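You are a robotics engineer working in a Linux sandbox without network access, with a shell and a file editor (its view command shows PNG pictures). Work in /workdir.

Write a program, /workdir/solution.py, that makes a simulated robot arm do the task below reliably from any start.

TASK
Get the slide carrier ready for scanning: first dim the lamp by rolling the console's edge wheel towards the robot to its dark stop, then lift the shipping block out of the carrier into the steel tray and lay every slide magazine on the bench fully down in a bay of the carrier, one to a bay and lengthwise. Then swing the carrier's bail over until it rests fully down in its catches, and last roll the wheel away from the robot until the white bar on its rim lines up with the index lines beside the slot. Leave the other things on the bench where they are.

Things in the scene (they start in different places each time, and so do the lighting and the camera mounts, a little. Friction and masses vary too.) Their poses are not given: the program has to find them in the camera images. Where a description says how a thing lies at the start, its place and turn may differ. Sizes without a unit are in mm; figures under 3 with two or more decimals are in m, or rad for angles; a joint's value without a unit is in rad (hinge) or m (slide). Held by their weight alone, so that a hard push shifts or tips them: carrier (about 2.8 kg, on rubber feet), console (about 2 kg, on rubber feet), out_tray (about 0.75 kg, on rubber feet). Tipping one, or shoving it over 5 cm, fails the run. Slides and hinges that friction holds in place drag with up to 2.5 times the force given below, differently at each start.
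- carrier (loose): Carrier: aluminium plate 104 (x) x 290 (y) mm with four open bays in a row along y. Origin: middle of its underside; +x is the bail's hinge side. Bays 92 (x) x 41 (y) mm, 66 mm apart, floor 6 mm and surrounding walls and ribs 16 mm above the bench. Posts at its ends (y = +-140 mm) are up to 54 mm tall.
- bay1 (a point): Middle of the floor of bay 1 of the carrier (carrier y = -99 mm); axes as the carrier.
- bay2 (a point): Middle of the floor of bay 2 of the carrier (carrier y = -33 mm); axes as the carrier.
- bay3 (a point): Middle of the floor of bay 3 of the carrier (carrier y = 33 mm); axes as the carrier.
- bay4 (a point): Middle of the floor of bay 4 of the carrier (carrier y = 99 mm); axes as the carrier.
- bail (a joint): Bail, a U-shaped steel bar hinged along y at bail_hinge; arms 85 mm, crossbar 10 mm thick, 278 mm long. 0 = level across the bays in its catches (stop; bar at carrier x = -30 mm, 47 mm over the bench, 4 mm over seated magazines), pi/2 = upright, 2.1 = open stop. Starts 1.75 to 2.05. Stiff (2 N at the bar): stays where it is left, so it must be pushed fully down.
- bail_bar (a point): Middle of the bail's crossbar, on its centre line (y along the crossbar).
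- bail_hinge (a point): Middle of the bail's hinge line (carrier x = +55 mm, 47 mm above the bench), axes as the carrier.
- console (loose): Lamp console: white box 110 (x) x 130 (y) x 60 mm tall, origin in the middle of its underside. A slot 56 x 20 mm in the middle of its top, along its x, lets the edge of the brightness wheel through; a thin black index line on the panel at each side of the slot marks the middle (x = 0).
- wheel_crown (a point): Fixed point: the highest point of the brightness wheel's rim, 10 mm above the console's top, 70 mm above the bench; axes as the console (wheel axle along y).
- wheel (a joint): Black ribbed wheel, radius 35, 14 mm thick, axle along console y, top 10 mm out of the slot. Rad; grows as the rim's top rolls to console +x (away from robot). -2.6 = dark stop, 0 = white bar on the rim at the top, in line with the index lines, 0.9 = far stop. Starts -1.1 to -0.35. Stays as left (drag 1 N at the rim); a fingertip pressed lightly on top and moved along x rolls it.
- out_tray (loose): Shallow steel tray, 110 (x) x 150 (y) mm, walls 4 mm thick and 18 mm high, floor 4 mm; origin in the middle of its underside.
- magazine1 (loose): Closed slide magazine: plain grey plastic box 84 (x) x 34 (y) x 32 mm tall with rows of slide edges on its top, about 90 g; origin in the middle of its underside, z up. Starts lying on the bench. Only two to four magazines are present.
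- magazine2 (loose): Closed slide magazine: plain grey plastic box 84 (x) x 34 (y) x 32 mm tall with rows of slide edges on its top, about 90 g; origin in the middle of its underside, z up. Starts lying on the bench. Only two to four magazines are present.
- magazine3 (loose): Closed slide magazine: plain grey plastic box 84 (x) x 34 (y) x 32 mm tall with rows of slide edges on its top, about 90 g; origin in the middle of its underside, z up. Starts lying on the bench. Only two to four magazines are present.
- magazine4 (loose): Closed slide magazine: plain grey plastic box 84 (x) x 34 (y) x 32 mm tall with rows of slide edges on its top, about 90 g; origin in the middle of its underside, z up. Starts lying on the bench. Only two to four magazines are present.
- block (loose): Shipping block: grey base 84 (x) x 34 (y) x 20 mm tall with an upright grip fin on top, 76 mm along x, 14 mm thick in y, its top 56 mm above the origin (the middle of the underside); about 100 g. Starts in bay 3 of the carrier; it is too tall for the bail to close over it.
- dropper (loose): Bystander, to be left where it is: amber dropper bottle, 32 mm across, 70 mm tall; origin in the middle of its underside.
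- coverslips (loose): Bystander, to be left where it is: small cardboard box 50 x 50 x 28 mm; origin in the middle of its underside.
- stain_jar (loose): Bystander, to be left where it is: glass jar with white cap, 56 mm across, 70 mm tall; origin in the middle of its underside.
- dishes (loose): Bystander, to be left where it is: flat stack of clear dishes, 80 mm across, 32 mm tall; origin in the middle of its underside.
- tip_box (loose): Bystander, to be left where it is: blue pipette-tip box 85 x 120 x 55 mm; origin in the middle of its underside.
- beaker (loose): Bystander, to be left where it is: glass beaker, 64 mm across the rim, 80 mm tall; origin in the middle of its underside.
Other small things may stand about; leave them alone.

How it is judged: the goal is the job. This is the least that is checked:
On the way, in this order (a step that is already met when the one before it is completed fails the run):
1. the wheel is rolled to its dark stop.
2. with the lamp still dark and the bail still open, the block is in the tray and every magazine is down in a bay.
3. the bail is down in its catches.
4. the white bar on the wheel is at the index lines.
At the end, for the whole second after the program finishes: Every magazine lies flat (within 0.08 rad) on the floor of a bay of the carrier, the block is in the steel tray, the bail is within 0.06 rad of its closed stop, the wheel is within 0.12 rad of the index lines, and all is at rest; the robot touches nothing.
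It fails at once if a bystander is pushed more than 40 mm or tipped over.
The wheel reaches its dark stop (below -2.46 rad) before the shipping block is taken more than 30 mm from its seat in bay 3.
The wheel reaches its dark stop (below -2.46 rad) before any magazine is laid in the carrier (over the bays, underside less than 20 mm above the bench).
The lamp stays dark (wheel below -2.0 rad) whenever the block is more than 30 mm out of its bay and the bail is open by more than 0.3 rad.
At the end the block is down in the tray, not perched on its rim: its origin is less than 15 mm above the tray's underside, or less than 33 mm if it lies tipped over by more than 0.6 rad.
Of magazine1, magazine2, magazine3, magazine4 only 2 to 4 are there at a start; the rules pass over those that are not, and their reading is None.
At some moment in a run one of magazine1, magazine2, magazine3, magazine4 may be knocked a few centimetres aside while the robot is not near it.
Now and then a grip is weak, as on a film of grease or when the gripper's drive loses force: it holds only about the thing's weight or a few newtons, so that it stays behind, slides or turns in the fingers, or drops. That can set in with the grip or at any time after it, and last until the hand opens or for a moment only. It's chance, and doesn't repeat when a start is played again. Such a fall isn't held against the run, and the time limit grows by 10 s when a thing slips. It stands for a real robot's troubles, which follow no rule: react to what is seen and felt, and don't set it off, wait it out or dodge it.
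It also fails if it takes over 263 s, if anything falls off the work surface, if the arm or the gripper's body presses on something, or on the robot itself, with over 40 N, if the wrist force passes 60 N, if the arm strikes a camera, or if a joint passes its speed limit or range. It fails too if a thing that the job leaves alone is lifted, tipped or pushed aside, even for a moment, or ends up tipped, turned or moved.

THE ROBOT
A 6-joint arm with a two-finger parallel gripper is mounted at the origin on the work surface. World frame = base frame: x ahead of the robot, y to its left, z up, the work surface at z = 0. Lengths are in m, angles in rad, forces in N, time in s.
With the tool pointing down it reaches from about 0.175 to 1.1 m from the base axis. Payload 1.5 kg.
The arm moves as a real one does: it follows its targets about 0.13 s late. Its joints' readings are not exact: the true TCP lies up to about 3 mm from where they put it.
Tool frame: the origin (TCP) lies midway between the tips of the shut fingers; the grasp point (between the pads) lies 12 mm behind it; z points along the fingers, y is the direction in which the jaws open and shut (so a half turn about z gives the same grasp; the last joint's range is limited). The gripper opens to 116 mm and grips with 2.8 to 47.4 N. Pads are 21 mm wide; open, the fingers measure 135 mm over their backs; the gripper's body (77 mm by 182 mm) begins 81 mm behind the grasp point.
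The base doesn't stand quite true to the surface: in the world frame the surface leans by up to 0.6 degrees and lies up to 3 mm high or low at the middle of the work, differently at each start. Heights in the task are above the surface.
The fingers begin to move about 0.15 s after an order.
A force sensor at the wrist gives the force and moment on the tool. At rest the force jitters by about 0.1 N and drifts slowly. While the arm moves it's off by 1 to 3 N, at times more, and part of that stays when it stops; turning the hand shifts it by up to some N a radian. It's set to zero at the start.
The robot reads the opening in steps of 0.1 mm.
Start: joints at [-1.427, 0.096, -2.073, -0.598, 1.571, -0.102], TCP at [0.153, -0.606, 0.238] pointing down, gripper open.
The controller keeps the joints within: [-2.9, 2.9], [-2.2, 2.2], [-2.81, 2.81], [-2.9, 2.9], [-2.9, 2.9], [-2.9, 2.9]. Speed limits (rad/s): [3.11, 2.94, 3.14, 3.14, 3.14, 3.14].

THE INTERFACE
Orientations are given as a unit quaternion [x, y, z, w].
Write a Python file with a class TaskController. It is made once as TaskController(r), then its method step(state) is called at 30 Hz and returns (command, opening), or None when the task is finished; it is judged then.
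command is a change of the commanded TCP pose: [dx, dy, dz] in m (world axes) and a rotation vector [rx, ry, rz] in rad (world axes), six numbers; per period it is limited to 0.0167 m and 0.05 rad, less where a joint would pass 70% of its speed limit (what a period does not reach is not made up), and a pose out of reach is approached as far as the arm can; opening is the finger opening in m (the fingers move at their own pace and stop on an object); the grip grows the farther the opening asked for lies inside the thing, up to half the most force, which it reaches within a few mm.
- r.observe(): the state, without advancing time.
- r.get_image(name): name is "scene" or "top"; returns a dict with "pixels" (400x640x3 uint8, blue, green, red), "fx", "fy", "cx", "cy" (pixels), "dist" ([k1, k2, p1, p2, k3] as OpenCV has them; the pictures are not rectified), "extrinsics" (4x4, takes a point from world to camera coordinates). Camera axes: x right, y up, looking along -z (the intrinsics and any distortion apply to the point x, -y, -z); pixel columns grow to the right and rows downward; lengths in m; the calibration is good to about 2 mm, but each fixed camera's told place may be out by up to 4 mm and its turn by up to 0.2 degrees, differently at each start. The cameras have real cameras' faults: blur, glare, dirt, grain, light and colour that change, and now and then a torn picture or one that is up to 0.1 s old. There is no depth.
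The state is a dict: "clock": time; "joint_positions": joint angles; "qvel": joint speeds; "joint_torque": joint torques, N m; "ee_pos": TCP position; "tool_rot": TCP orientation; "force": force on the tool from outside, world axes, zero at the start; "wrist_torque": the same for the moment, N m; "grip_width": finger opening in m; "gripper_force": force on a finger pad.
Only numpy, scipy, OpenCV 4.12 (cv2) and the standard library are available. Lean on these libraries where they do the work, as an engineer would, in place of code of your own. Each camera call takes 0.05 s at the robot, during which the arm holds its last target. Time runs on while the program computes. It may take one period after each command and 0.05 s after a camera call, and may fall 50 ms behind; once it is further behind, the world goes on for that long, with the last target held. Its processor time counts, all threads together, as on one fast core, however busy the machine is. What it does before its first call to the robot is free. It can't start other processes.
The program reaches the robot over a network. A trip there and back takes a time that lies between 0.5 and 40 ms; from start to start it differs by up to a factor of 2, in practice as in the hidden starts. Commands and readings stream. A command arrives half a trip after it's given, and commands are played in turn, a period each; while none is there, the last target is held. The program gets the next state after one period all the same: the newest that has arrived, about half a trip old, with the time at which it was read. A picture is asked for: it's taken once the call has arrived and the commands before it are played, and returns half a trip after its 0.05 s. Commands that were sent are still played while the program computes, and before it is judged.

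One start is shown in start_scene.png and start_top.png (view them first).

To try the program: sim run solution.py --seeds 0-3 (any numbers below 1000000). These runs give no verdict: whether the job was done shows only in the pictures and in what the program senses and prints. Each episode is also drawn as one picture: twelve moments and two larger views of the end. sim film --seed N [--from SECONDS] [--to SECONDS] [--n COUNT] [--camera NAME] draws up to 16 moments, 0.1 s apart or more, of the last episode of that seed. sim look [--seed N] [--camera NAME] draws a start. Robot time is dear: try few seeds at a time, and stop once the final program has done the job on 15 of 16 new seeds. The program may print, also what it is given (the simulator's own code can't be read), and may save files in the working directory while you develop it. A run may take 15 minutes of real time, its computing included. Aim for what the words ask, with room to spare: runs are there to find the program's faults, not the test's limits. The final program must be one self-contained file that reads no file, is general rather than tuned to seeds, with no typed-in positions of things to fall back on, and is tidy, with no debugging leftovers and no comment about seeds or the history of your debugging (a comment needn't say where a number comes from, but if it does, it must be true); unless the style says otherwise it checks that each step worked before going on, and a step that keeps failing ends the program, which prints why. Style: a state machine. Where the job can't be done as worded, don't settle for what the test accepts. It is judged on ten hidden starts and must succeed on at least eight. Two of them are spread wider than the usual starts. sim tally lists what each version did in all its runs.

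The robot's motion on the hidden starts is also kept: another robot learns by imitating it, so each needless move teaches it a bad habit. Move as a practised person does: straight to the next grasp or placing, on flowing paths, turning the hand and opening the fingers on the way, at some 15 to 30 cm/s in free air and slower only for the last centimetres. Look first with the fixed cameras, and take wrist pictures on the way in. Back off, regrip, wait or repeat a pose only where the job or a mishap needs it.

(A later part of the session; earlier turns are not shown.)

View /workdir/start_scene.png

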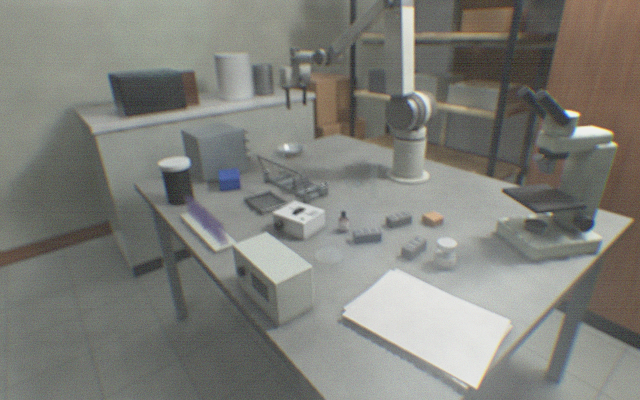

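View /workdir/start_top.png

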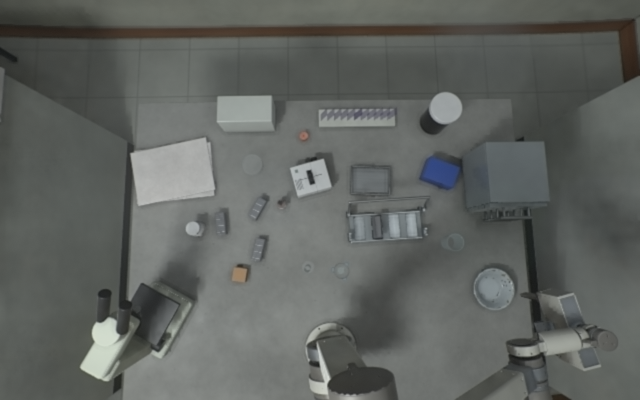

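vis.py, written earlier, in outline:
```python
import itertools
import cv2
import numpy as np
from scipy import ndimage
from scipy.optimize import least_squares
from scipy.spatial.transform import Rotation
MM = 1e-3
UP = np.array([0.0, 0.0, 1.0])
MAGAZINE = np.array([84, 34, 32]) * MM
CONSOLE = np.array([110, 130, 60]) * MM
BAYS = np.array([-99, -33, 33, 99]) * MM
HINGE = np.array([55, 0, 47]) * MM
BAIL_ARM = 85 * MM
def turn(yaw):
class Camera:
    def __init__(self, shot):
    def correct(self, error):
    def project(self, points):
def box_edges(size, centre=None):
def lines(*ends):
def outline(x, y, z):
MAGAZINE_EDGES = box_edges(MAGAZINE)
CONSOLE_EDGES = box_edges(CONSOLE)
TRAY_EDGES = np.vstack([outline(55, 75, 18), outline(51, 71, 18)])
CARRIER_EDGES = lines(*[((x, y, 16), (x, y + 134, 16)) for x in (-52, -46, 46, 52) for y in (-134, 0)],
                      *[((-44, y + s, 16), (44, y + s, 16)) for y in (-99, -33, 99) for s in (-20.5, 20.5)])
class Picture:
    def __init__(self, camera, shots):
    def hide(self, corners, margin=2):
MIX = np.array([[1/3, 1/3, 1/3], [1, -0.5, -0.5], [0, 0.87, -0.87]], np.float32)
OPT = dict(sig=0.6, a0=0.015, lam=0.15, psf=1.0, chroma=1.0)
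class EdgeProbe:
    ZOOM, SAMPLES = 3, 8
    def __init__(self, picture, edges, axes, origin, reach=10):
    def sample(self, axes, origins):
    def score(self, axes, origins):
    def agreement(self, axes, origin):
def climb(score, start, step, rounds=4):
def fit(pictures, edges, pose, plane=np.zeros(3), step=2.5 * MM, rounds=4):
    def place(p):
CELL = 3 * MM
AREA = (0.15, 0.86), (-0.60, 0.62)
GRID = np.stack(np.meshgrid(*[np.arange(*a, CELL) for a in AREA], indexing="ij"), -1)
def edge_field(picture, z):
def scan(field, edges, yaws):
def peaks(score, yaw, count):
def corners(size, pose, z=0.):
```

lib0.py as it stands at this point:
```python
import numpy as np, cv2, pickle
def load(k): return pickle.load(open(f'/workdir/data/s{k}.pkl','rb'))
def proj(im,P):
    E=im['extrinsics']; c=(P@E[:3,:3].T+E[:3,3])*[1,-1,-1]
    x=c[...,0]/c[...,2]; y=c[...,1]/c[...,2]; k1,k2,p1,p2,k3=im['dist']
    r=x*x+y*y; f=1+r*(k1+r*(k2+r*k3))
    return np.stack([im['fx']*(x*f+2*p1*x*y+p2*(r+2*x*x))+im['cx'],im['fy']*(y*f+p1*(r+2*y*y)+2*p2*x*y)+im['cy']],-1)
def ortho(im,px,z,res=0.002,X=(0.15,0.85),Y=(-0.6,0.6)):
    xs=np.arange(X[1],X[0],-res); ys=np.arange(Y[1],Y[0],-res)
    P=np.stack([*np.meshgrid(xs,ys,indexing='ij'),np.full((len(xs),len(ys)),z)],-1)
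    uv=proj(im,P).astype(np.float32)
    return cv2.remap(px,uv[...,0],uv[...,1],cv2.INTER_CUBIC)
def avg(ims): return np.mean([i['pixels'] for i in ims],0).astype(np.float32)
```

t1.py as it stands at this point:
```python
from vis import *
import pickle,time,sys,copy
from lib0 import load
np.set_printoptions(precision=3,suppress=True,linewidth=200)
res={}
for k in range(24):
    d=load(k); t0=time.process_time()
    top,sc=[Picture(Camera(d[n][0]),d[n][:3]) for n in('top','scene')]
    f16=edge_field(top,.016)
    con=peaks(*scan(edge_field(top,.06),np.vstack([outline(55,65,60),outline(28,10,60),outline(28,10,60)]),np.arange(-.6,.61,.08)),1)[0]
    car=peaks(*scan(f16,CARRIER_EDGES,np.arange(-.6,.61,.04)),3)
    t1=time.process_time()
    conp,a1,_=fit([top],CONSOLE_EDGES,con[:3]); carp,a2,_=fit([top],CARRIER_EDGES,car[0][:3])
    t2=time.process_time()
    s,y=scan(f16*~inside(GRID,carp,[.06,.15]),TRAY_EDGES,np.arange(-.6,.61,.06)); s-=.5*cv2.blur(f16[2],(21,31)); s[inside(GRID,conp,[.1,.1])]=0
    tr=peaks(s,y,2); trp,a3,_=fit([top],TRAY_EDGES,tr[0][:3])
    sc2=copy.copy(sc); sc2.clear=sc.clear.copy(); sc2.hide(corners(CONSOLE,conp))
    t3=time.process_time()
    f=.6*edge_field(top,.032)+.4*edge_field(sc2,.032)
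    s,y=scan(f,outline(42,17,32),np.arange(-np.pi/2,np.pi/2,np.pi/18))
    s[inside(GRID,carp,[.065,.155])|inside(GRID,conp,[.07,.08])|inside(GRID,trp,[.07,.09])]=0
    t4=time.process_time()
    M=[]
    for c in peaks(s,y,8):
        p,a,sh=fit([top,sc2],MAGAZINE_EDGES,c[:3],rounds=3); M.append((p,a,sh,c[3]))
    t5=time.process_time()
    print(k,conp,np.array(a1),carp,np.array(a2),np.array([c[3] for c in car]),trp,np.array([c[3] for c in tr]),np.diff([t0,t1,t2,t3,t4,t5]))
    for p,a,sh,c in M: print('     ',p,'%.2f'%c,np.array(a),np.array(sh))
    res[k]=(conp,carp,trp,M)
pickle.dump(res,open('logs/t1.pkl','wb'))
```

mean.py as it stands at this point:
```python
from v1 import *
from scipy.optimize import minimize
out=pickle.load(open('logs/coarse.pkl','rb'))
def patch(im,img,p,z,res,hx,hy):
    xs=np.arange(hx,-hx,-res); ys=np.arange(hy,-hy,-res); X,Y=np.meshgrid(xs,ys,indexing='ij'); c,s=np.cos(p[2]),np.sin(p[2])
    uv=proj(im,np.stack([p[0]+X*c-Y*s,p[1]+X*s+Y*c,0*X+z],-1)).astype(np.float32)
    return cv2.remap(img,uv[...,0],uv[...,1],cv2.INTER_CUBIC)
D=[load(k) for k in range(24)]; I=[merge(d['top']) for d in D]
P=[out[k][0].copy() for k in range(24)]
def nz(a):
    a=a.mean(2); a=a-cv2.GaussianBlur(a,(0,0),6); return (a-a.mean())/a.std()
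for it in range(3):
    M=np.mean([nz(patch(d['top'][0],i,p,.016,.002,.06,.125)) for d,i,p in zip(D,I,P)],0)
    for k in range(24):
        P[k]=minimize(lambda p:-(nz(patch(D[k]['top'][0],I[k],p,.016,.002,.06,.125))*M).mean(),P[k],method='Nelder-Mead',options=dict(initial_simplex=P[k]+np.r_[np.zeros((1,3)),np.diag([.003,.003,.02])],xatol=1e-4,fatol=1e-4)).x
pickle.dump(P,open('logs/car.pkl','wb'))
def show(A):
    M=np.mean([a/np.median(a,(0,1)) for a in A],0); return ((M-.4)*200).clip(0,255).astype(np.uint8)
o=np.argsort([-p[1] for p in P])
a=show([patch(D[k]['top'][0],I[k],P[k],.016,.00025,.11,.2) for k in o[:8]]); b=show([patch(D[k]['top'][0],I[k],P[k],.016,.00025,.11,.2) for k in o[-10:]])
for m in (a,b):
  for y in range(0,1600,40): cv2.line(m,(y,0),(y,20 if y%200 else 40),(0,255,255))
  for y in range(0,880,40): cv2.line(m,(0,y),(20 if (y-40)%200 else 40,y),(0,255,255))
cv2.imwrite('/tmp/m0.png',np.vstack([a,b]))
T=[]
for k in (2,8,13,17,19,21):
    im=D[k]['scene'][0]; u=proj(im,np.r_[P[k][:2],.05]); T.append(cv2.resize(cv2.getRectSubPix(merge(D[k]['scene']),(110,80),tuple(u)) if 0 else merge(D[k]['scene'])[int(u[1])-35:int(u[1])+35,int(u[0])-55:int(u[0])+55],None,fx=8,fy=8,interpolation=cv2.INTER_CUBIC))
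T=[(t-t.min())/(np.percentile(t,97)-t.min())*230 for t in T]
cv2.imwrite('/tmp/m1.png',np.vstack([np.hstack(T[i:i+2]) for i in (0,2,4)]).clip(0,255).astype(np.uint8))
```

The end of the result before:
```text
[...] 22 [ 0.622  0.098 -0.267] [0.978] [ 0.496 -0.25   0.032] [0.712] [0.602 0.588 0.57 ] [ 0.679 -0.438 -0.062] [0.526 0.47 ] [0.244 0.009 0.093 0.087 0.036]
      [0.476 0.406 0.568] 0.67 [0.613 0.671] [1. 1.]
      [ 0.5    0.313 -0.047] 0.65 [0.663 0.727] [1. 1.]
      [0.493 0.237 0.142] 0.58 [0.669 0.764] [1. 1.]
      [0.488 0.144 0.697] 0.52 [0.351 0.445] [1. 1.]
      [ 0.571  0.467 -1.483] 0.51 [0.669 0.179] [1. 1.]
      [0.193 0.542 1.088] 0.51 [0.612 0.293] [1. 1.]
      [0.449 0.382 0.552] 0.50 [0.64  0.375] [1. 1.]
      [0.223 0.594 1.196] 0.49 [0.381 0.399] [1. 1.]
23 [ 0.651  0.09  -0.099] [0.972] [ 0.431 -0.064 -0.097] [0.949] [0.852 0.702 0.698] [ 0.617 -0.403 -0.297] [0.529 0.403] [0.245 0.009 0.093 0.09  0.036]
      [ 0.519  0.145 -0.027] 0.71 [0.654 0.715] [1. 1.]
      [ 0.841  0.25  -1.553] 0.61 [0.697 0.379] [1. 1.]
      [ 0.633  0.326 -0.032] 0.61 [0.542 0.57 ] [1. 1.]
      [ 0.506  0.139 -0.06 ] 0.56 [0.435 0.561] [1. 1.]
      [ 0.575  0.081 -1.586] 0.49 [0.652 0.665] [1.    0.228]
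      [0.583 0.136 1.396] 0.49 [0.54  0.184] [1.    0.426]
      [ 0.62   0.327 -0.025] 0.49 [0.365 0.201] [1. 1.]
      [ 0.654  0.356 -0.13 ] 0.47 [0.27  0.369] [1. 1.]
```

```bash
cd /workdir; cat > truth.py <<'E'
import numpy as np
# magazine centres read off the montage (col,row in tile)
T={0:[(155,187),(230,207),(291,178),(131,280)],1:[(88,205),(205,186)],2:[(99,172),(194,198),(300,170)],3:[(71,232),(222,218),(296,164)],
4:[(138,190),(171,168),(246,170),(114,277)],5:[(137,161),(228,191),(80,224)],6:[(152,163),(190,153),(80,214),(213,220)],7:[(181,120),(224,210),(276,214),(157,247)],
8:[(90,178),(159,218),(211,192)],9:[(116,170),(177,181),(259,202)],10:[(164,128),(136,180),(258,189)],11:[(105,174),(164,171),(256,178),(208,237)],
12:[(92,216),(166,208),(227,161)],13:[(92,196),(183,174)],14:[(180,194),(234,226)],15:[(165,170),(295,184)],16:[(122,124),(173,185),(249,198),(318,213)],
17:[(141,108),(90,194)],18:[(119,186),(170,188),(232,210)],19:[(175,163),(224,188),(290,200),(101,228)],20:[(147,137),(163,223)],21:[(160,147),(119,175),(184,215)],
22:[(100,188),(147,175),(184,178),(222,212)],23:[(140,108),(229,165)]}
T={k:np.array([(0.85-.002*r-.002,0.6-.002*c-.002) for c,r in v]) for k,v in T.items()}
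E
cat > vis2.py <<'E'
from vis import *
SIGNS = np.array(list(itertools.product((-1, 1), repeat=3)))
# corner numbers of the low and the high face along each axis, in cyclic order
FACES = np.array([[[0, 1, 3, 2], [4, 5, 7, 6]], [[0, 1, 5, 4], [2, 3, 7, 6]], [[0, 2, 6, 4], [1, 3, 7, 5]]])

def box(x, y, z):
    return np.array(list(itertools.product(x, y, z))) * MM

def cover(camera, corners, eye, pixels, blur):
    """Share of each pixel covered by the three faces of a box that are turned to `eye` (a direction)."""
    uv = camera.project(corners)
    toward = (corners[[4, 2, 1]] - corners[0]) @ eye
    quad = uv[FACES[range(3), (toward > 0).astype(int)]]
    side = np.roll(quad, -1, 1) - quad
    normal = side[..., ::-1] * [1, -1] / (np.linalg.norm(side, axis=2, keepdims=True) + 1e-9)
    normal *= np.sign((normal * (quad.mean(1, keepdims=True) - quad)).sum(2, keepdims=True)) * 0.85 / blur
    line = np.dstack([normal, -(normal * quad).sum(2)]).astype(np.float32)
    t = np.tanh(line.reshape(12, 3) @ pixels).reshape(3, 2, 2, -1).sum(1)
    return np.maximum(t[:, 0], 0) * np.maximum(t[:, 1], 0) / 4

O=dict(blur={0:.75,1:1.0},margin=4,ridge=1e-3,fs=0.04)
class Match:
    def __init__(self, picture, boxes, light=None, margin=None, chroma=1.5, blur=None):
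        margin=margin or O['margin']
        self.camera, self.light = picture.camera, light
        self.blur = blur or picture.blur
        points = boxes.reshape(-1, 3)
        mask = np.zeros(picture.clear.shape, np.uint8)
        hull = cv2.convexHull(np.round(self.camera.project(points)).astype(np.int32))
        cv2.fillConvexPoly(mask, hull, 1)
        cv2.polylines(mask, [hull], True, 1, 2 * margin)
        uv = cv2.findNonZero(mask)[:, 0]
        seen = picture.clear[uv[:, 1], uv[:, 0]] > 0
        self.share = seen.mean()
        if seen.sum()>30: uv = uv[seen]
        self.uv=uv
        self.pixels = np.vstack([uv.T, np.ones(len(uv))]).astype(np.float32)
        colour = picture.pixels[uv[:, 1], uv[:, 0]] @ (MIX*[[1],[chroma],[chroma]]).T
        self.level=np.median(colour[:, 0]) + 5
        self.colour = colour / self.level
        self.ramp = np.vstack([np.ones(len(uv)), (uv - uv.mean(0)).T / uv.std(0)[:, None]])
        self.flat = self.colour - self.ramp.T @ np.linalg.lstsq(self.ramp.T, self.colour)[0]

    def layers(self, boxes):
        free = np.ones(self.pixels.shape[1], np.float32)
        layers = []
        for corners in boxes:
            faces = cover(self.camera, corners, self.camera.place - corners.mean(0), self.pixels, self.blur)
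            layers.append(faces * free)
            free = free * np.maximum(1 - faces.sum(0), 0)
        if self.light is not None:
            c = boxes[-1]
            cast = c - np.outer(c[:, 2] - c[:, 2].min(), self.light)
            # squashed box
            cast = cast + np.outer(c[:,2]-c[:,2].min(),[0,0,1e-3])
            shade = cover(self.camera, cast, UP, self.pixels, self.blur * 1.3).sum(0)
            layers.append([shade * free])
        return np.vstack([*layers, self.ramp[:1] * free, self.ramp[1:]])

    def residual(self, boxes):
        A = self.layers(boxes)
        base=self.colour.mean(0)
        self.paint = np.linalg.solve(A @ A.T + 0.05 * np.eye(len(A)), A @ (self.colour-base))
        self.A=A
        r=(self.colour - base - A.T @ self.paint)
        self.base=base
        return r.ravel()

    def explained(self, boxes):
        return 1 - (self.residual(boxes) ** 2).sum() / (self.flat ** 2).sum()

def put(boxes, pose, plane=np.zeros(3)):
    c,s=np.cos(pose[2]),np.sin(pose[2])
    return boxes @ np.array([[c,s,0],[-s,c,0],[0,0,1]]) + [pose[0], pose[1], plane[0] + pose[:2] @ plane[1:]]

def refine(matches, shape, start, scale, nfev=8):
    f=lambda d: np.concatenate([m.residual(shape(start + (d-1) * scale)) for m in matches])
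    s=least_squares(f, np.ones(len(start)), diff_step=0.03, loss='soft_l1', f_scale=O['fs'], xtol=1e-2, ftol=1e-3, max_nfev=nfev)
    return start+(s.x-1)*scale
MAG=box((-42,42),(-17,17),(0,32))[None]
CON=np.array([box((-28,28),(-10,10),(60,62)),box((-55,55),(-65,65),(0,60))])

def find_light(top, pose):
    b=put(CON,pose)
    m=Match(top,b,margin=12); 
    m.pixels=m.pixels[:,::3].copy(); m.colour=m.colour[::3]; m.ramp=m.ramp[:,::3]
    def cost(l):
        m.light=np.r_[l,1]; r=m.residual(b); return np.abs(r).sum() if m.paint[6,0]<0 else 1e9
    g=[(x,y) for x in np.arange(-.9,1,.3) for y in np.arange(-.9,1,.3)]
    l=np.array(min(g,key=cost))
    l=min([l+d for d in itertools.product((-.1,0,.1),repeat=2)],key=cost); cost(l)
    return np.r_[l,1],m.paint[6,0]
E
cat > t2.py <<'E'
from vis2 import *
import pickle,time,sys,copy
from lib0 import load
from truth import T
np.set_printoptions(precision=2,suppress=True,linewidth=200)
R1=pickle.load(open('logs/t1.pkl','rb'))
tiles=[]
for k in range(24):
    d=load(k)
    top,sc=[Picture(Camera(d[n][0]),d[n][:3]) for n in('top','scene')]; top.blur=.75; sc.blur=1.0
    conp=R1[k][0]; t0=time.process_time()
    L,dep=find_light(top,conp); t1=time.process_time()
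    sc.hide(corners(CONSOLE,conp))
    print(k,L,dep,t1-t0)
    for xy in T[k]:
        best=None
        for yaw in np.arange(-.9,1,.3):
            p=np.r_[xy,yaw]; ms=[Match(q,put(MAG,p),L) for q in (top,sc)]; e=sum(m.explained(put(MAG,p)) for m in ms)
            if best is None or e>best[0]: best=e,p
        p=best[1]; t0=time.process_time()
        for it in range(2):
            ms=[Match(q,put(MAG,p),L) for q in (top,sc)]
            p=refine(ms,lambda p:put(MAG,p),p,np.array([.004,.004,.1]))
        t1=time.process_time()
        ps=[refine([m],lambda p:put(MAG,p),p,np.array([.004,.004,.1])) for m in ms]
        e=[m.explained(put(MAG,p)) for m in ms]
        print('   ',p*[1000,1000,1],np.array(e),(ps[0]-ps[1])*[1000,1000,1],'%.3f'%(t1-t0),ms[0].paint[2]-ms[0].paint[-3],(ms[1].paint[:3]-ms[1].paint[-3]).ravel())
        t=[]
        for m in ms:
            for v in (m.colour,m.base+m.A.T@m.paint):
                a=np.zeros((40,40),np.float32); uv=(m.uv-m.uv.mean(0).astype(int)+20).clip(0,39); a[uv[:,1],uv[:,0]]=v[:,0]; t.append(a)
        tiles.append(cv2.resize(((np.hstack(t)-.4)*220).clip(0,255).astype(np.uint8),None,fx=3,fy=3,interpolation=cv2.INTER_NEAREST))
tiles=tiles[:56]
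cv2.imwrite('/tmp/m0.png',np.vstack([np.hstack(tiles[i:i+4]) for i in range(0,56,4)]))
E
export OMP_NUM_THREADS=1 OPENBLAS_NUM_THREADS=1; python3 t2.py
```

View /tmp/m0.png

```text
0 [-0.7  0.4  1. ] -0.2620983131578284 0.022038047999999977
    [480.62 291.76   0.46] [0.61 0.64] [-11.65  -0.66   0.04] 0.027 [0.02 0.06 0.01] [-0.51  0.03 -0.02  0.02  0.06  0.03  0.08  0.09  0.04]
    [444.33 142.37  -0.09] [0.36 0.77] [-14.78  -1.7   -0.18] 0.023 [0.01 0.06 0.01] [-0.37  0.07  0.03 -0.36  0.07  0.02  0.01  0.09  0.02]
    [503.73  19.72  -0.65] [0.2 0.9] [-14.18  -0.59  -0.09] 0.033 [0.01 0.06 0.01] [-0.18  0.04 -0.   -0.46  0.03 -0.01  0.04  0.09  0.02]
    [295.78 336.67  -0.35] [0.59 0.82] [-7.7  4.1 -0.1] 0.019 [0.01 0.07 0.01] [-0.51  0.03 -0.04 -0.44  0.04 -0.01  0.    0.07  0.01]
1 [-0.6  0.8  1. ] -0.14160357561231557 0.021514798
    [419.55 416.17   0.5 ] [0.28 0.63] [18.21 10.39  0.01] 0.024 [0.02 0.03 0.01] [-0.46  0.04 -0.02 -0.19  0.43  0.05  0.03  0.08  0.03]
    [462.58 182.63   0.39] [0.4  0.62] [15.75  9.69 -0.01] 0.025 [-0.03  0.04  0.02] [-0.51  0.03 -0.03 -0.24  0.07  0.02 -0.12  0.09  0.03]
2 [0.1 0.9 1. ] -0.1738287624523402 0.02079941799999996
    [501.47 402.     0.06] [0.71 0.78] [ 2.36 -3.08  0.  ] 0.020 [0.08 0.04 0.04] [-0.4  -0.1  -0.03 -0.26 -0.05 -0.01 -0.02  0.01  0.04]
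    [450.77 216.3    0.13] [0.8 0.9] [ 1.24 -3.9   0.  ] 0.019 [-0.06  0.02  0.04] [-0.42 -0.03 -0.01 -0.3  -0.01  0.01 -0.06  0.01  0.04]
    [509.97   1.62   0.06] [0.6  0.18] [ -8.52 -15.85  -0.05] 0.020 [0.02 0.04 0.04] [ 0.21 -0.2  -0.23 -0.13 -0.    0.01  0.06  0.01  0.01]
3 [0.5 0.8 1. ] -0.19746186708093072 0.021116318000000023
    [382.07 463.07  -0.48] [0.71 0.1 ] [-12.05 -12.41  -0.51] 0.027 [ 0.05  0.07 -0.01] [ 0.1   0.14  0.05 -0.07  0.02 -0.02 -0.07  0.06 -0.01]
    [418.41 162.41  -0.53] [0.85 0.41] [-10.61  -9.81  -0.19] 0.036 [ 0.02  0.08 -0.  ] [-0.25  0.08 -0.04 -0.16  0.08 -0.02 -0.03  0.09 -0.  ]
    [520.91   9.02  -0.2 ] [0.6  0.63] [-9.94 -9.6  -0.06] 0.018 [ 0.15  0.09 -0.01] [ 0.28  0.03  0.01 -0.2   0.07 -0.02  0.04  0.08  0.  ]
4 [-0.8 -0.3  1. ] -0.21235178058884463 0.02116430799999991
    [468.3  321.81   0.65] [0.59 0.66] [2.77 0.51 0.14] 0.017 [-0.02  0.09  0.06] [-0.59 -0.03 -0.03 -0.1   0.58  0.2   0.16  0.09  0.07]
    [513.75 252.9    0.33] [0.61 0.83] [ 2.25  3.92 -0.03] 0.017 [-0.01  0.08  0.06] [-0.51 -0.02 -0.01 -0.5   0.01 -0.01 -0.02  0.04  0.05]
    [502.32 107.39   0.22] [0.45 0.7 ] [8.66 0.64 0.14] 0.022 [-0.02  0.08  0.06] [-0.44  0.02  0.02 -0.38  0.01  0.01 -0.07  0.07  0.07]
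    [290.08 368.89  -0.3 ] [0.58 0.79] [ 4.81  5.33 -0.01] 0.024 [-0.04  0.09  0.06] [-0.63 -0.03 -0.05 -0.63 -0.04 -0.03  0.13  0.03  0.05]
5 [-0.5  0.8  1. ] -0.18214285413188 0.02134093800000003
    [526.61 325.99   0.15] [0.75 0.57] [ 0.52  2.01 -0.02] 0.020 [0.   0.05 0.03] [-0.52 -0.01  0.   -0.27  0.03  0.01  0.    0.05  0.04]
    [468.52 143.46  -0.67] [0.65 0.52] [-6.07  4.5   0.02] 0.015 [0.05 0.06 0.04] [-0.75 -0.2  -0.08 -0.38  0.05  0.05 -0.03  0.08  0.06]
    [408.32 438.12  -0.35] [0.52 0.56] [-11.31   7.64   0.08] 0.027 [0.07 0.03 0.02] [ 0.57 -0.05  0.04 -0.37 -0.02 -0.01 -0.08  0.01  0.02]
6 [-0.9 -0.   1. ] -0.26288520157929196 0.021129438
    [524.63 293.68   0.26] [0.58 0.72] [-5.42  5.33 -0.02] 0.013 [-0.04  0.09  0.07] [-0.43  0.02  0.02 -0.37  0.05  0.02 -0.05  0.05  0.06]
    [541.96 218.87   0.06] [0.7  0.65] [-3.29  2.95 -0.05] 0.013 [-0.07  0.1   0.07] [-0.5   0.03  0.02 -0.45  0.03  0.03  0.    0.07  0.07]
    [418.91 440.89   0.12] [0.65 0.34] [ 6.38 -1.31 -0.29] 0.028 [-0.05  0.09  0.07] [ 0.39  0.08  0.06 -0.18 -0.   -0.   -0.05  0.01  0.03]
    [410.77 172.3    0.24] [0.61 0.84] [-4.12  3.92 -0.04] 0.016 [-0.04  0.09  0.06] [-0.52  0.03  0.03 -0.4   0.07  0.03 -0.1   0.08  0.07]
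7 [0.7 0.2 1. ] -0.18650997718028312 0.02088347799999979
    [606.24 242.38  -0.85] [0.79 0.62] [3.86 1.02 0.1 ] 0.020 [-0.03  0.07  0.04] [-0.13 -0.01  0.01 -0.28  0.04  0.03 -0.01  0.05  0.06]
    [427.05 149.96   0.06] [0.67 0.78] [ 7.03  1.85 -0.03] 0.017 [-0.04  0.07  0.05] [-0.16  0.02  0.04 -0.41  0.05  0.03 -0.04  0.05  0.05]
    [419.16  47.73   0.48] [0.59 0.63] [6.73 2.95 0.  ] 0.017 [-0.04  0.07  0.05] [-0.22  0.05  0.04 -0.38  0.03  0.01 -0.09  0.07  0.05]
    [351.76 288.77  -0.35] [0.74 0.87] [ 4.66 -0.72  0.01] 0.022 [0.02 0.07 0.05] [-0.23  0.    0.01 -0.32  0.03  0.03 -0.05  0.05  0.05]
8 [-0.7 -0.6  1. ] -0.3258446803776905 0.021382228000000225
    [495.7  419.75   0.04] [0.7  0.76] [-6.02 -3.89 -0.03] 0.018 [0.23 0.13 0.07] [-0.45 -0.02 -0.01 -0.39 -0.06 -0.03  0.22  0.06  0.07]
    [413.45 281.04   0.25] [0.8  0.73] [-3.91 -3.82 -0.02] 0.015 [0.22 0.13 0.07] [-0.51 -0.   -0.   -0.32 -0.01 -0.01  0.33  0.13  0.1 ]
    [466.51 177.16   0.28] [0.68 0.74] [-7.46 -4.86 -0.04] 0.017 [0.19 0.12 0.07] [-0.36 -0.01  0.02 -0.5  -0.02 -0.    0.46  0.09  0.08]
9 [-0.5  0.8  1. ] -0.17750704922628774 0.021405478000000144
    [507.87 369.92   0.06] [0.84 0.69] [ 1.57 -6.29 -0.01] 0.025 [ 0.09  0.03 -0.01] [-0.32 -0.02 -0.02 -0.09 -0.01 -0.02  0.05  0.03 -0.01]
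    [486.85 249.01   0.5 ] [0.86 0.85] [ 1.77 -8.12  0.04] 0.017 [ 0.08  0.03 -0.01] [-0.49 -0.   -0.03 -0.15  0.01 -0.03  0.04  0.03 -0.01]
    [446.61  85.51   0.  ] [0.85 0.38] [  0.26 -10.71   0.01] 0.017 [ 0.07  0.04 -0.01] [-0.3   0.02 -0.   -0.18  0.04  0.    0.13  0.05  0.  ]
10 [-0.8  0.5  1. ] -0.26984852256742115 0.021149627999999865
    [594.26 275.75   0.21] [0.7  0.72] [-4.74 -0.25 -0.04] 0.018 [ 0.09  0.06 -0.  ] [-0.46  0.   -0.04 -0.22  0.03 -0.02  0.11  0.06 -0.  ]
    [490.15 328.08  -0.46] [0.84 0.78] [0.03 0.3  0.  ] 0.017 [ 0.11  0.07 -0.  ] [-0.47 -0.04 -0.07 -0.45  0.01 -0.04  0.07  0.06 -0.01]
    [468.06  84.82   0.38] [0.81 0.9 ] [-3.06 -4.5  -0.  ] 0.019 [ 0.11  0.06 -0.  ] [-0.41  0.04 -0.02 -0.23  0.05 -0.02  0.02  0.07 -0.01]
11 [-1.  -0.4  1. ] -0.19936112336358452 0.02153065800000009
    [509.94 389.6    0.19] [0.32 0.65] [-8.49 -4.55 -0.02] 0.023 [0.05 0.06 0.01] [-0.46 -0.1  -0.08 -0.5  -0.19 -0.12  0.46 -0.02 -0.02]
    [520.96 274.16  -0.52] [0.16 0.86] [-10.78   7.81  -0.09] 0.022 [0.01 0.05 0.  ] [-0.2  -0.01 -0.01 -0.45  0.01 -0.03  0.4   0.07  0.02]
    [496.63  95.34  -0.25] [0.18 0.75] [-11.8   -1.24  -0.01] 0.030 [ 0.04  0.05 -0.  ] [-0.35  0.05 -0.   -0.46  0.07  0.01  0.11  0.1   0.01]
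    [385.38 186.78   0.53] [0.35 0.81] [-10.54  -5.4    0.01] 0.023 [0.04 0.04 0.  ] [-0.43  0.02 -0.03 -0.19 -0.03 -0.03  0.09  0.07 -0.  ]
12 [-0.  -0.8  1. ] -0.2603945174634931 0.021371839000000392
    [412.36 410.35   0.65] [0.64 0.21] [18.98 19.02 -0.13] 0.024 [-0.03  0.09  0.04] [-0.29  0.02 -0.    0.17 -0.18 -0.07 -0.15  0.02  0.01]
    [430.22 264.65   0.2 ] [0.72 0.88] [-4.4  -3.76 -0.04] 0.017 [-0.09  0.08  0.04] [-0.34  0.01 -0.01 -0.37  0.   -0.01 -0.09  0.03  0.01]
    [526.43 141.31   0.57] [0.71 0.74] [ 0.87 -0.04 -0.01] 0.016 [-0.09  0.08  0.04] [-0.43  0.03 -0.   -0.3   0.03  0.    0.03  0.04  0.02]
13 [-0.   0.7  1. ] -0.14465975973275919 0.021331668000000192
    [454.2  416.2    0.13] [0.74 0.5 ] [ 4.31  3.51 -0.1 ] 0.022 [0.23 0.07 0.01] [-0.48  0.01 -0.03 -0.35  0.07 -0.02 -0.06  0.06  0.01]
    [499.79 237.85  -0.11] [0.8  0.85] [ 5.92 -0.61  0.02] 0.026 [0.05 0.08 0.02] [-0.48  0.01 -0.02 -0.32  0.05 -0.01 -0.    0.1   0.02]
14 [ 0.5 -0.5  1. ] -0.20702053147177008 0.021500067999999928
    [465.84 240.51   0.25] [0.57 0.36] [-8.89 -5.78 -0.06] 0.017 [0.03 0.07 0.05] [-0.25  0.05  0.03 -0.4   0.06  0.05  0.12  0.15  0.09]
    [403.61 132.5    0.71] [0.59 0.59] [-5.23 -6.41 -0.08] 0.023 [-0.04  0.06  0.05] [-0.44  0.    0.01 -0.5  -0.09  0.04 -0.1   0.04  0.06]
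15 [ 0.3 -0.6  1. ] -0.3078165171689588 0.020903908999999832
    [511.36 269.24   0.27] [0.75 0.78] [-2.8  -2.57 -0.03] 0.016 [ 0.06  0.05 -0.  ] [-0.4  -0.03 -0.04 -0.5  -0.05 -0.06  0.01  0.01 -0.02]
    [490.44  13.16   0.25] [0.43 0.66] [-12.84 -15.97  -0.01] 0.029 [ 0.05  0.04 -0.  ] [-0.09  0.01 -0.03 -0.48 -0.02 -0.03  0.21  0.04  0.  ]
16 [-0.3 -0.7  1. ] -0.3153332668042664 0.021102267999999924
    [599.94 355.88  -0.04] [0.8  0.54] [-4.27 -9.45 -0.06] 0.018 [-0.14  0.08  0.06] [-0.21  0.    0.   -0.22 -0.01 -0.01  0.02  0.02  0.02]
    [476.52 252.21  -0.1 ] [0.65 0.58] [-8.64 -9.86 -0.04] 0.016 [-0.08  0.08  0.05] [-0.16  0.02  0.01 -0.22  0.01  0.    0.01  0.02  0.01]
    [445.79  99.48   0.1 ] [0.71 0.56] [ -8.26 -10.8   -0.02] 0.023 [-0.08  0.08  0.05] [-0.15  0.01  0.01 -0.23  0.01  0.    0.04  0.02  0.02]
    [418.13 -33.57  -0.19] [0.81 0.71] [ -6.51 -10.26   0.11] 0.019 [-0.05  0.08  0.05] [-0.18  0.04  0.02 -0.21  0.05  0.03  0.05  0.03  0.02]
17 [-0.5  0.7  1. ] -0.19222811795220363 0.02121261799999985
    [636.65 314.56  -0.56] [0.58 0.88] [-7.84  8.3  -0.02] 0.018 [-0.03  0.05  0.06] [-0.35 -0.06 -0.03 -0.45  0.01  0.02 -0.08  0.02  0.07]
    [462.72 418.67  -0.18] [0.59 0.24] [-4.31  4.08 -0.12] 0.025 [0.09 0.05 0.05] [-0.3   0.07  0.03  0.02  0.06  0.03  0.05  0.08  0.07]
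18 [-1. -0.  1.] -0.23928526199229014 0.021034928999999813
    [479.21 364.19   0.2 ] [0.67 0.68] [-3.95  2.97 -0.  ] 0.020 [ 0.03  0.07 -0.02] [-0.43 -0.03 -0.08 -0.36 -0.01 -0.07  0.15  0.02 -0.04]
    [471.11 262.82  -0.91] [0.73 0.84] [-4.84 -4.01 -0.02] 0.019 [ 0.02  0.07 -0.02] [ 0.01  0.7   0.36 -0.47  0.01 -0.05  0.04  0.06 -0.03]
    [429.59 141.55   0.45] [0.63 0.76] [-6.89 -5.01 -0.05] 0.016 [ 0.02  0.06 -0.02] [-0.46  0.03 -0.05 -0.25  0.05 -0.03  0.1   0.07 -0.03]
19 [-0.2 -0.7  1. ] -0.24952913917846556 0.020948048000000163
    [519.61 244.24  -0.12] [0.59 0.68] [0.94 3.36 0.01] 0.018 [0.07 0.06 0.01] [-0.48 -0.01 -0.04 -0.67 -0.01 -0.04  0.24  0.    0.01]
    [471.19 149.49  -0.66] [0.72 0.44] [13.74  0.5   0.49] 0.017 [0.03 0.05 0.01] [ 0.28  0.26  0.2  -0.46 -0.05 -0.07 -0.15  0.01 -0.01]
    [444.61  13.43   0.37] [0.68 0.82] [ 2.8   0.85 -0.07] 0.018 [-0.01  0.05  0.01] [-0.59 -0.01 -0.03 -0.66 -0.03 -0.04 -0.03  0.04  0.01]
    [390.23 391.9    0.56] [0.57 0.52] [3.16 3.13 0.09] 0.019 [0.09 0.06 0.02] [0.53 0.03 0.   0.33 0.07 0.07 0.   0.04 0.02]
20 [-0.8 -0.6  1. ] -0.3038775099408603 0.020957698000000136
    [574.58 305.04   0.04] [0.5  0.86] [-6.09 -2.31 -0.05] 0.013 [-0.02  0.08  0.02] [-0.59 -0.06 -0.06 -0.57 -0.08 -0.08  0.36  0.02  0.01]
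    [403.44 278.04  -0.18] [0.22 0.71] [-10.33  -4.13  -0.14] 0.023 [0.06 0.08 0.01] [-0.54 -0.02 -0.05 -0.39  0.06  0.    0.23  0.13  0.05]
21 [0.6 0.3 1. ] -0.19384559440109353 0.021032897999999633
    [552.7  280.68  -0.12] [0.73 0.71] [4.67 5.81 0.  ] 0.017 [-0.07  0.08  0.04] [-0.19  0.06  0.03 -0.19  0.09  0.04 -0.06  0.04  0.03]
    [497.36 362.42  -0.1 ] [0.76 0.67] [7.08 5.59 0.04] 0.017 [-0.09  0.09  0.04] [-0.17  0.03  0.02 -0.23  0.05  0.02 -0.11  0.02  0.02]
    [427.37 231.54   0.11] [0.74 0.68] [ 8.91 10.7  -0.06] 0.019 [-0.08  0.09  0.04] [-0.16  0.08  0.03 -0.22  0.08  0.04 -0.13  0.06  0.04]
22 [0.6 0.5 1. ] -0.19018055542514997 0.020620458000000674
    [474.88 399.05   0.58] [0.67 0.5 ] [-1.99 -6.47 -0.02] 0.015 [-0.05  0.08  0.03] [-0.2  -0.01 -0.03 -0.5  -0.31 -0.24  0.06  0.08  0.03]
    [498.36 314.71  -0.09] [0.7  0.67] [ 4.14  0.61 -0.  ] 0.028 [-0.    0.07  0.02] [-0.21 -0.01 -0.03 -0.39  0.02 -0.02  0.08  0.05  0.02]
    [494.05 238.26   0.1 ] [0.68 0.67] [ 5.39 -1.76 -0.02] 0.024 [0.02 0.07 0.02] [-0.22  0.01 -0.02 -0.39 -0.02 -0.03  0.18  0.05  0.03]
    [424.29 163.03   0.03] [0.16 0.79] [ 2.19  1.4  -0.04] 0.023 [0.01 0.04 0.01] [-0.31  0.01 -0.01 -0.39  0.03 -0.01 -0.03  0.08  0.03]
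23 [ 0.5 -0.4  1. ] -0.2100226894762019 0.021011297999999456
    [631.62 323.19  -0.02] [0.57 0.81] [ 5.94 -5.66 -0.03] 0.027 [-0.    0.02  0.  ] [-0.29 -0.03 -0.03 -0.5  -0.09 -0.06 -0.03 -0.02 -0.01]
    [520.24 141.74  -0.05] [0.47 0.56] [ 1.75 -6.4  -0.  ] 0.017 [0.1  0.03 0.01] [-0.07 -0.06 -0.03 -0.41 -0.06 -0.05  0.31 -0.01  0.01]
```

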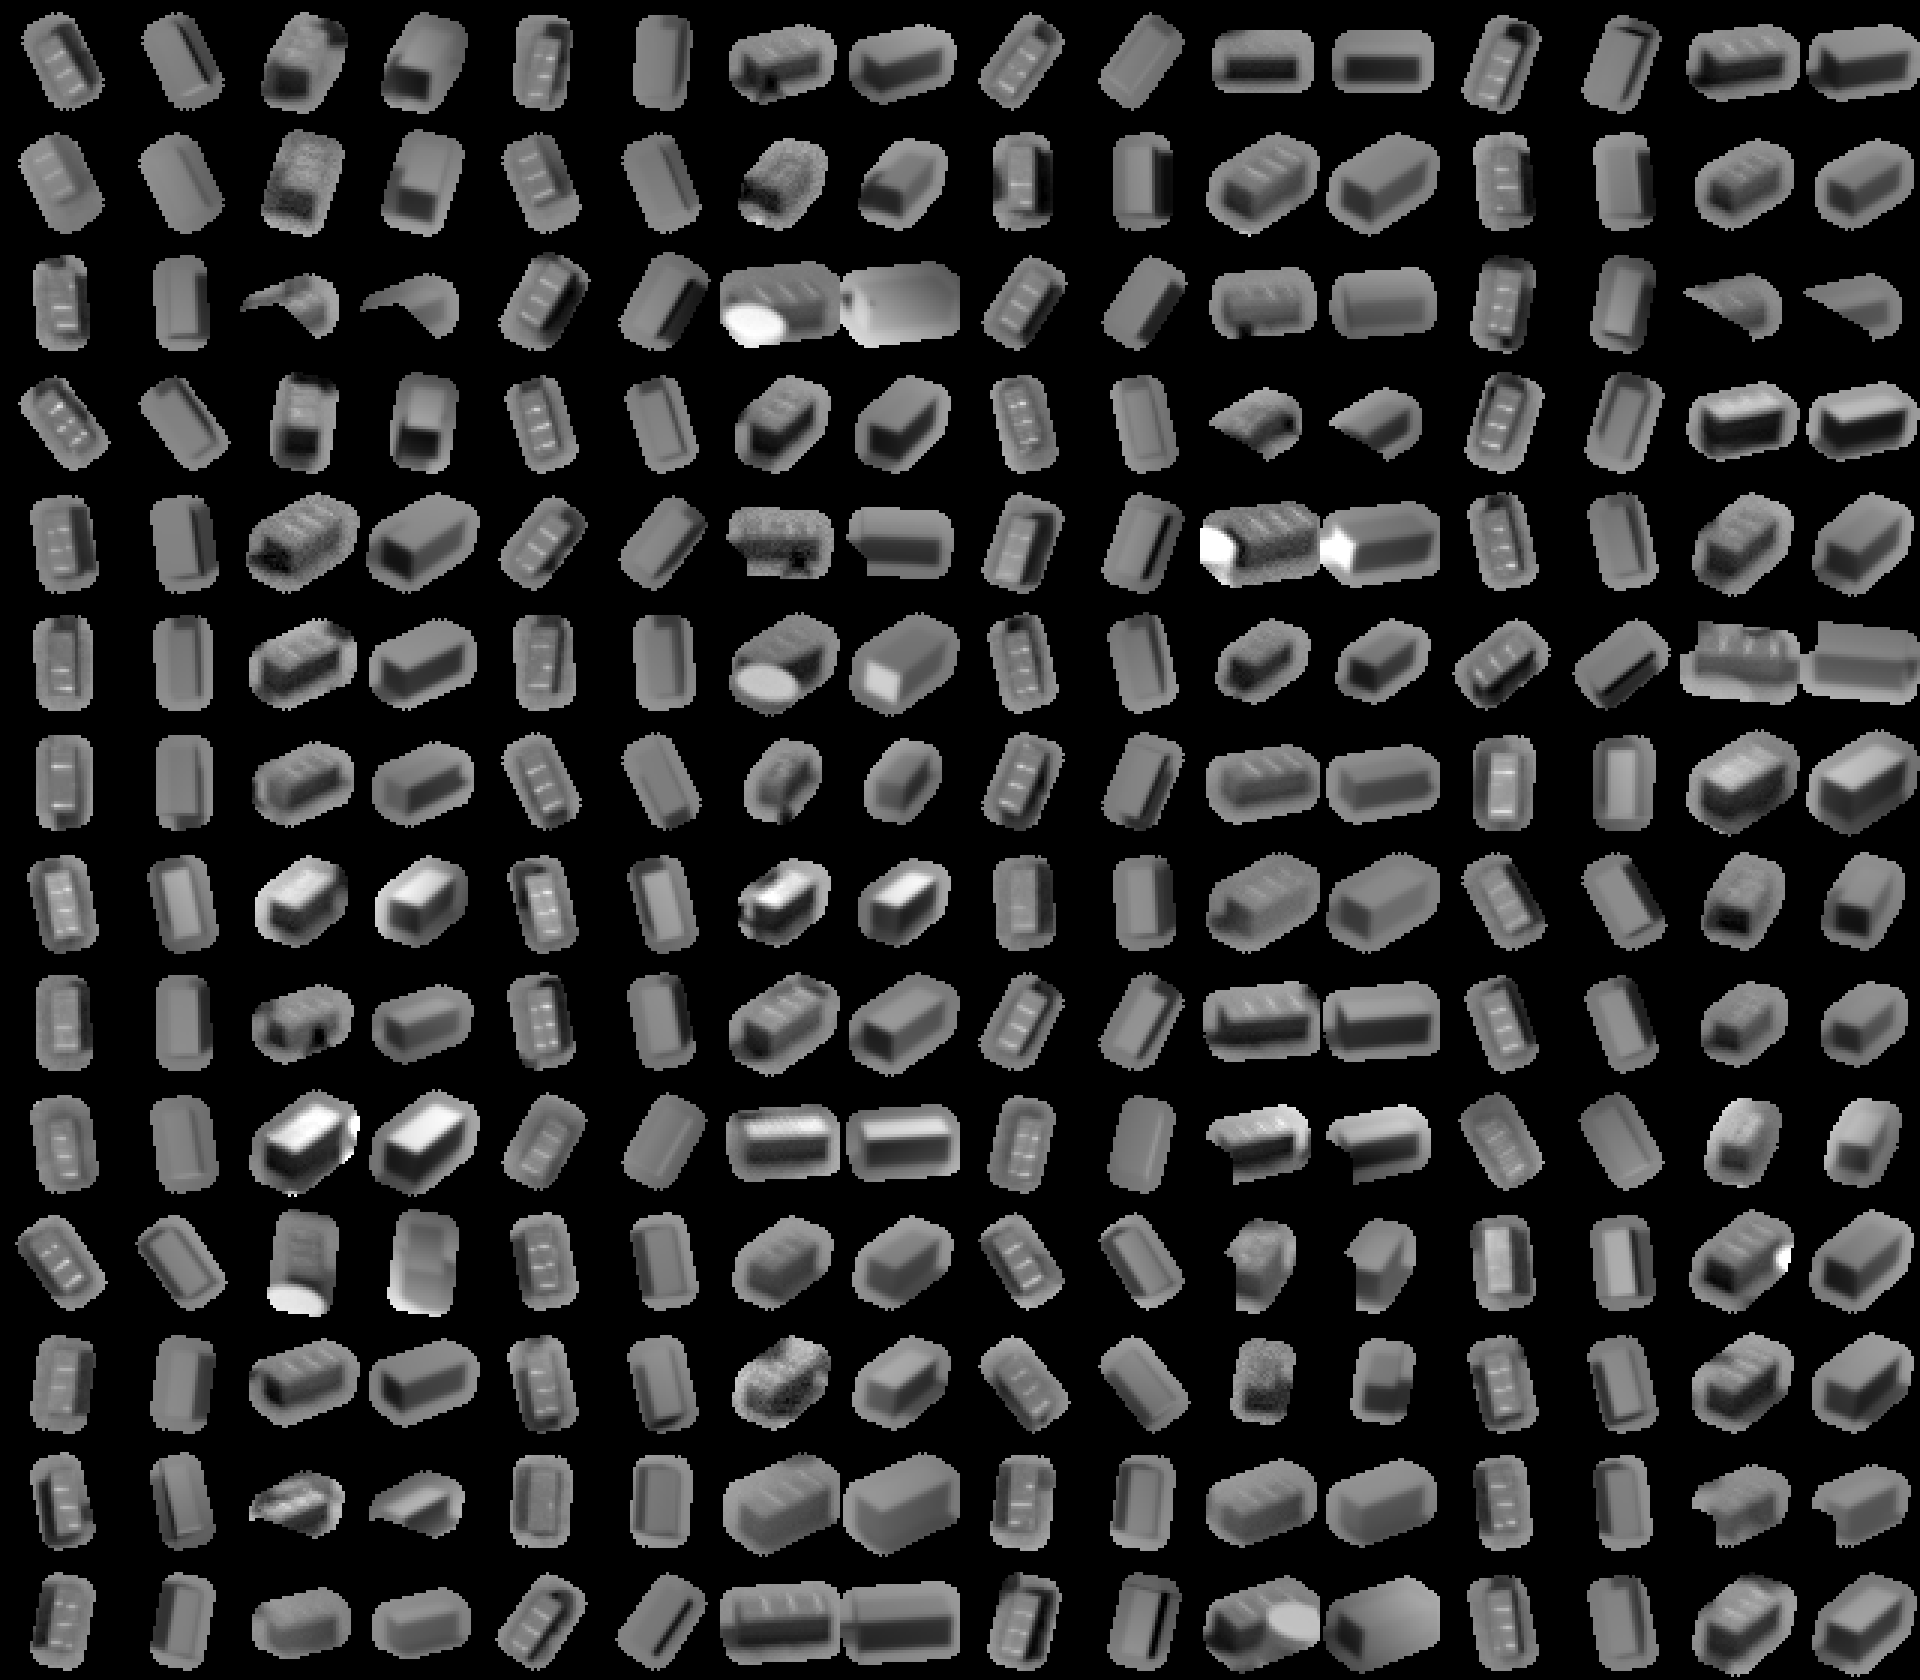

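```bash
cd /workdir; cat > t3.py <<'E'
from vis2 import *
from lib0 import load,ortho
T=[]
for k in (0,1,2,9,11,13,18,22,23,5):
    d=load(k); 
    P=Picture(Camera(d['top'][0]),d['top'][:3])
    o=ortho(d['top'][0],P.pixels,0.032,0.002,(.22,.75),(-.42,.53)); L=cv2.GaussianBlur(np.log(o+10),(0,0),1.5)
    c=L[...,0]-(L[...,1]+L[...,2])/2; c=c-ndimage.median_filter(c[::4,::4],21).repeat(4,0).repeat(4,1)[:c.shape[0],:c.shape[1]]
    g=L.mean(2); 
    P=Picture(Camera(d['scene'][0]),d['scene'][:3])
    o2=ortho(d['scene'][0],P.pixels,0.032,0.002,(.22,.75),(-.42,.53)); L=cv2.GaussianBlur(np.log(o2+10),(0,0),1.5)
    c2=L[...,0]-(L[...,1]+L[...,2])/2; c2=c2-ndimage.median_filter(c2[::4,::4],21).repeat(4,0).repeat(4,1)[:c.shape[0],:c.shape[1]]
    T.append(np.hstack([c*1500+80,c2*1500+80]))
cv2.imwrite('/tmp/m0.png',np.vstack([np.hstack(T[i:i+2]) for i in range(0,10,2)]).clip(0,255).astype(np.uint8))
E
python3 t3.py
```

View /tmp/m0.png

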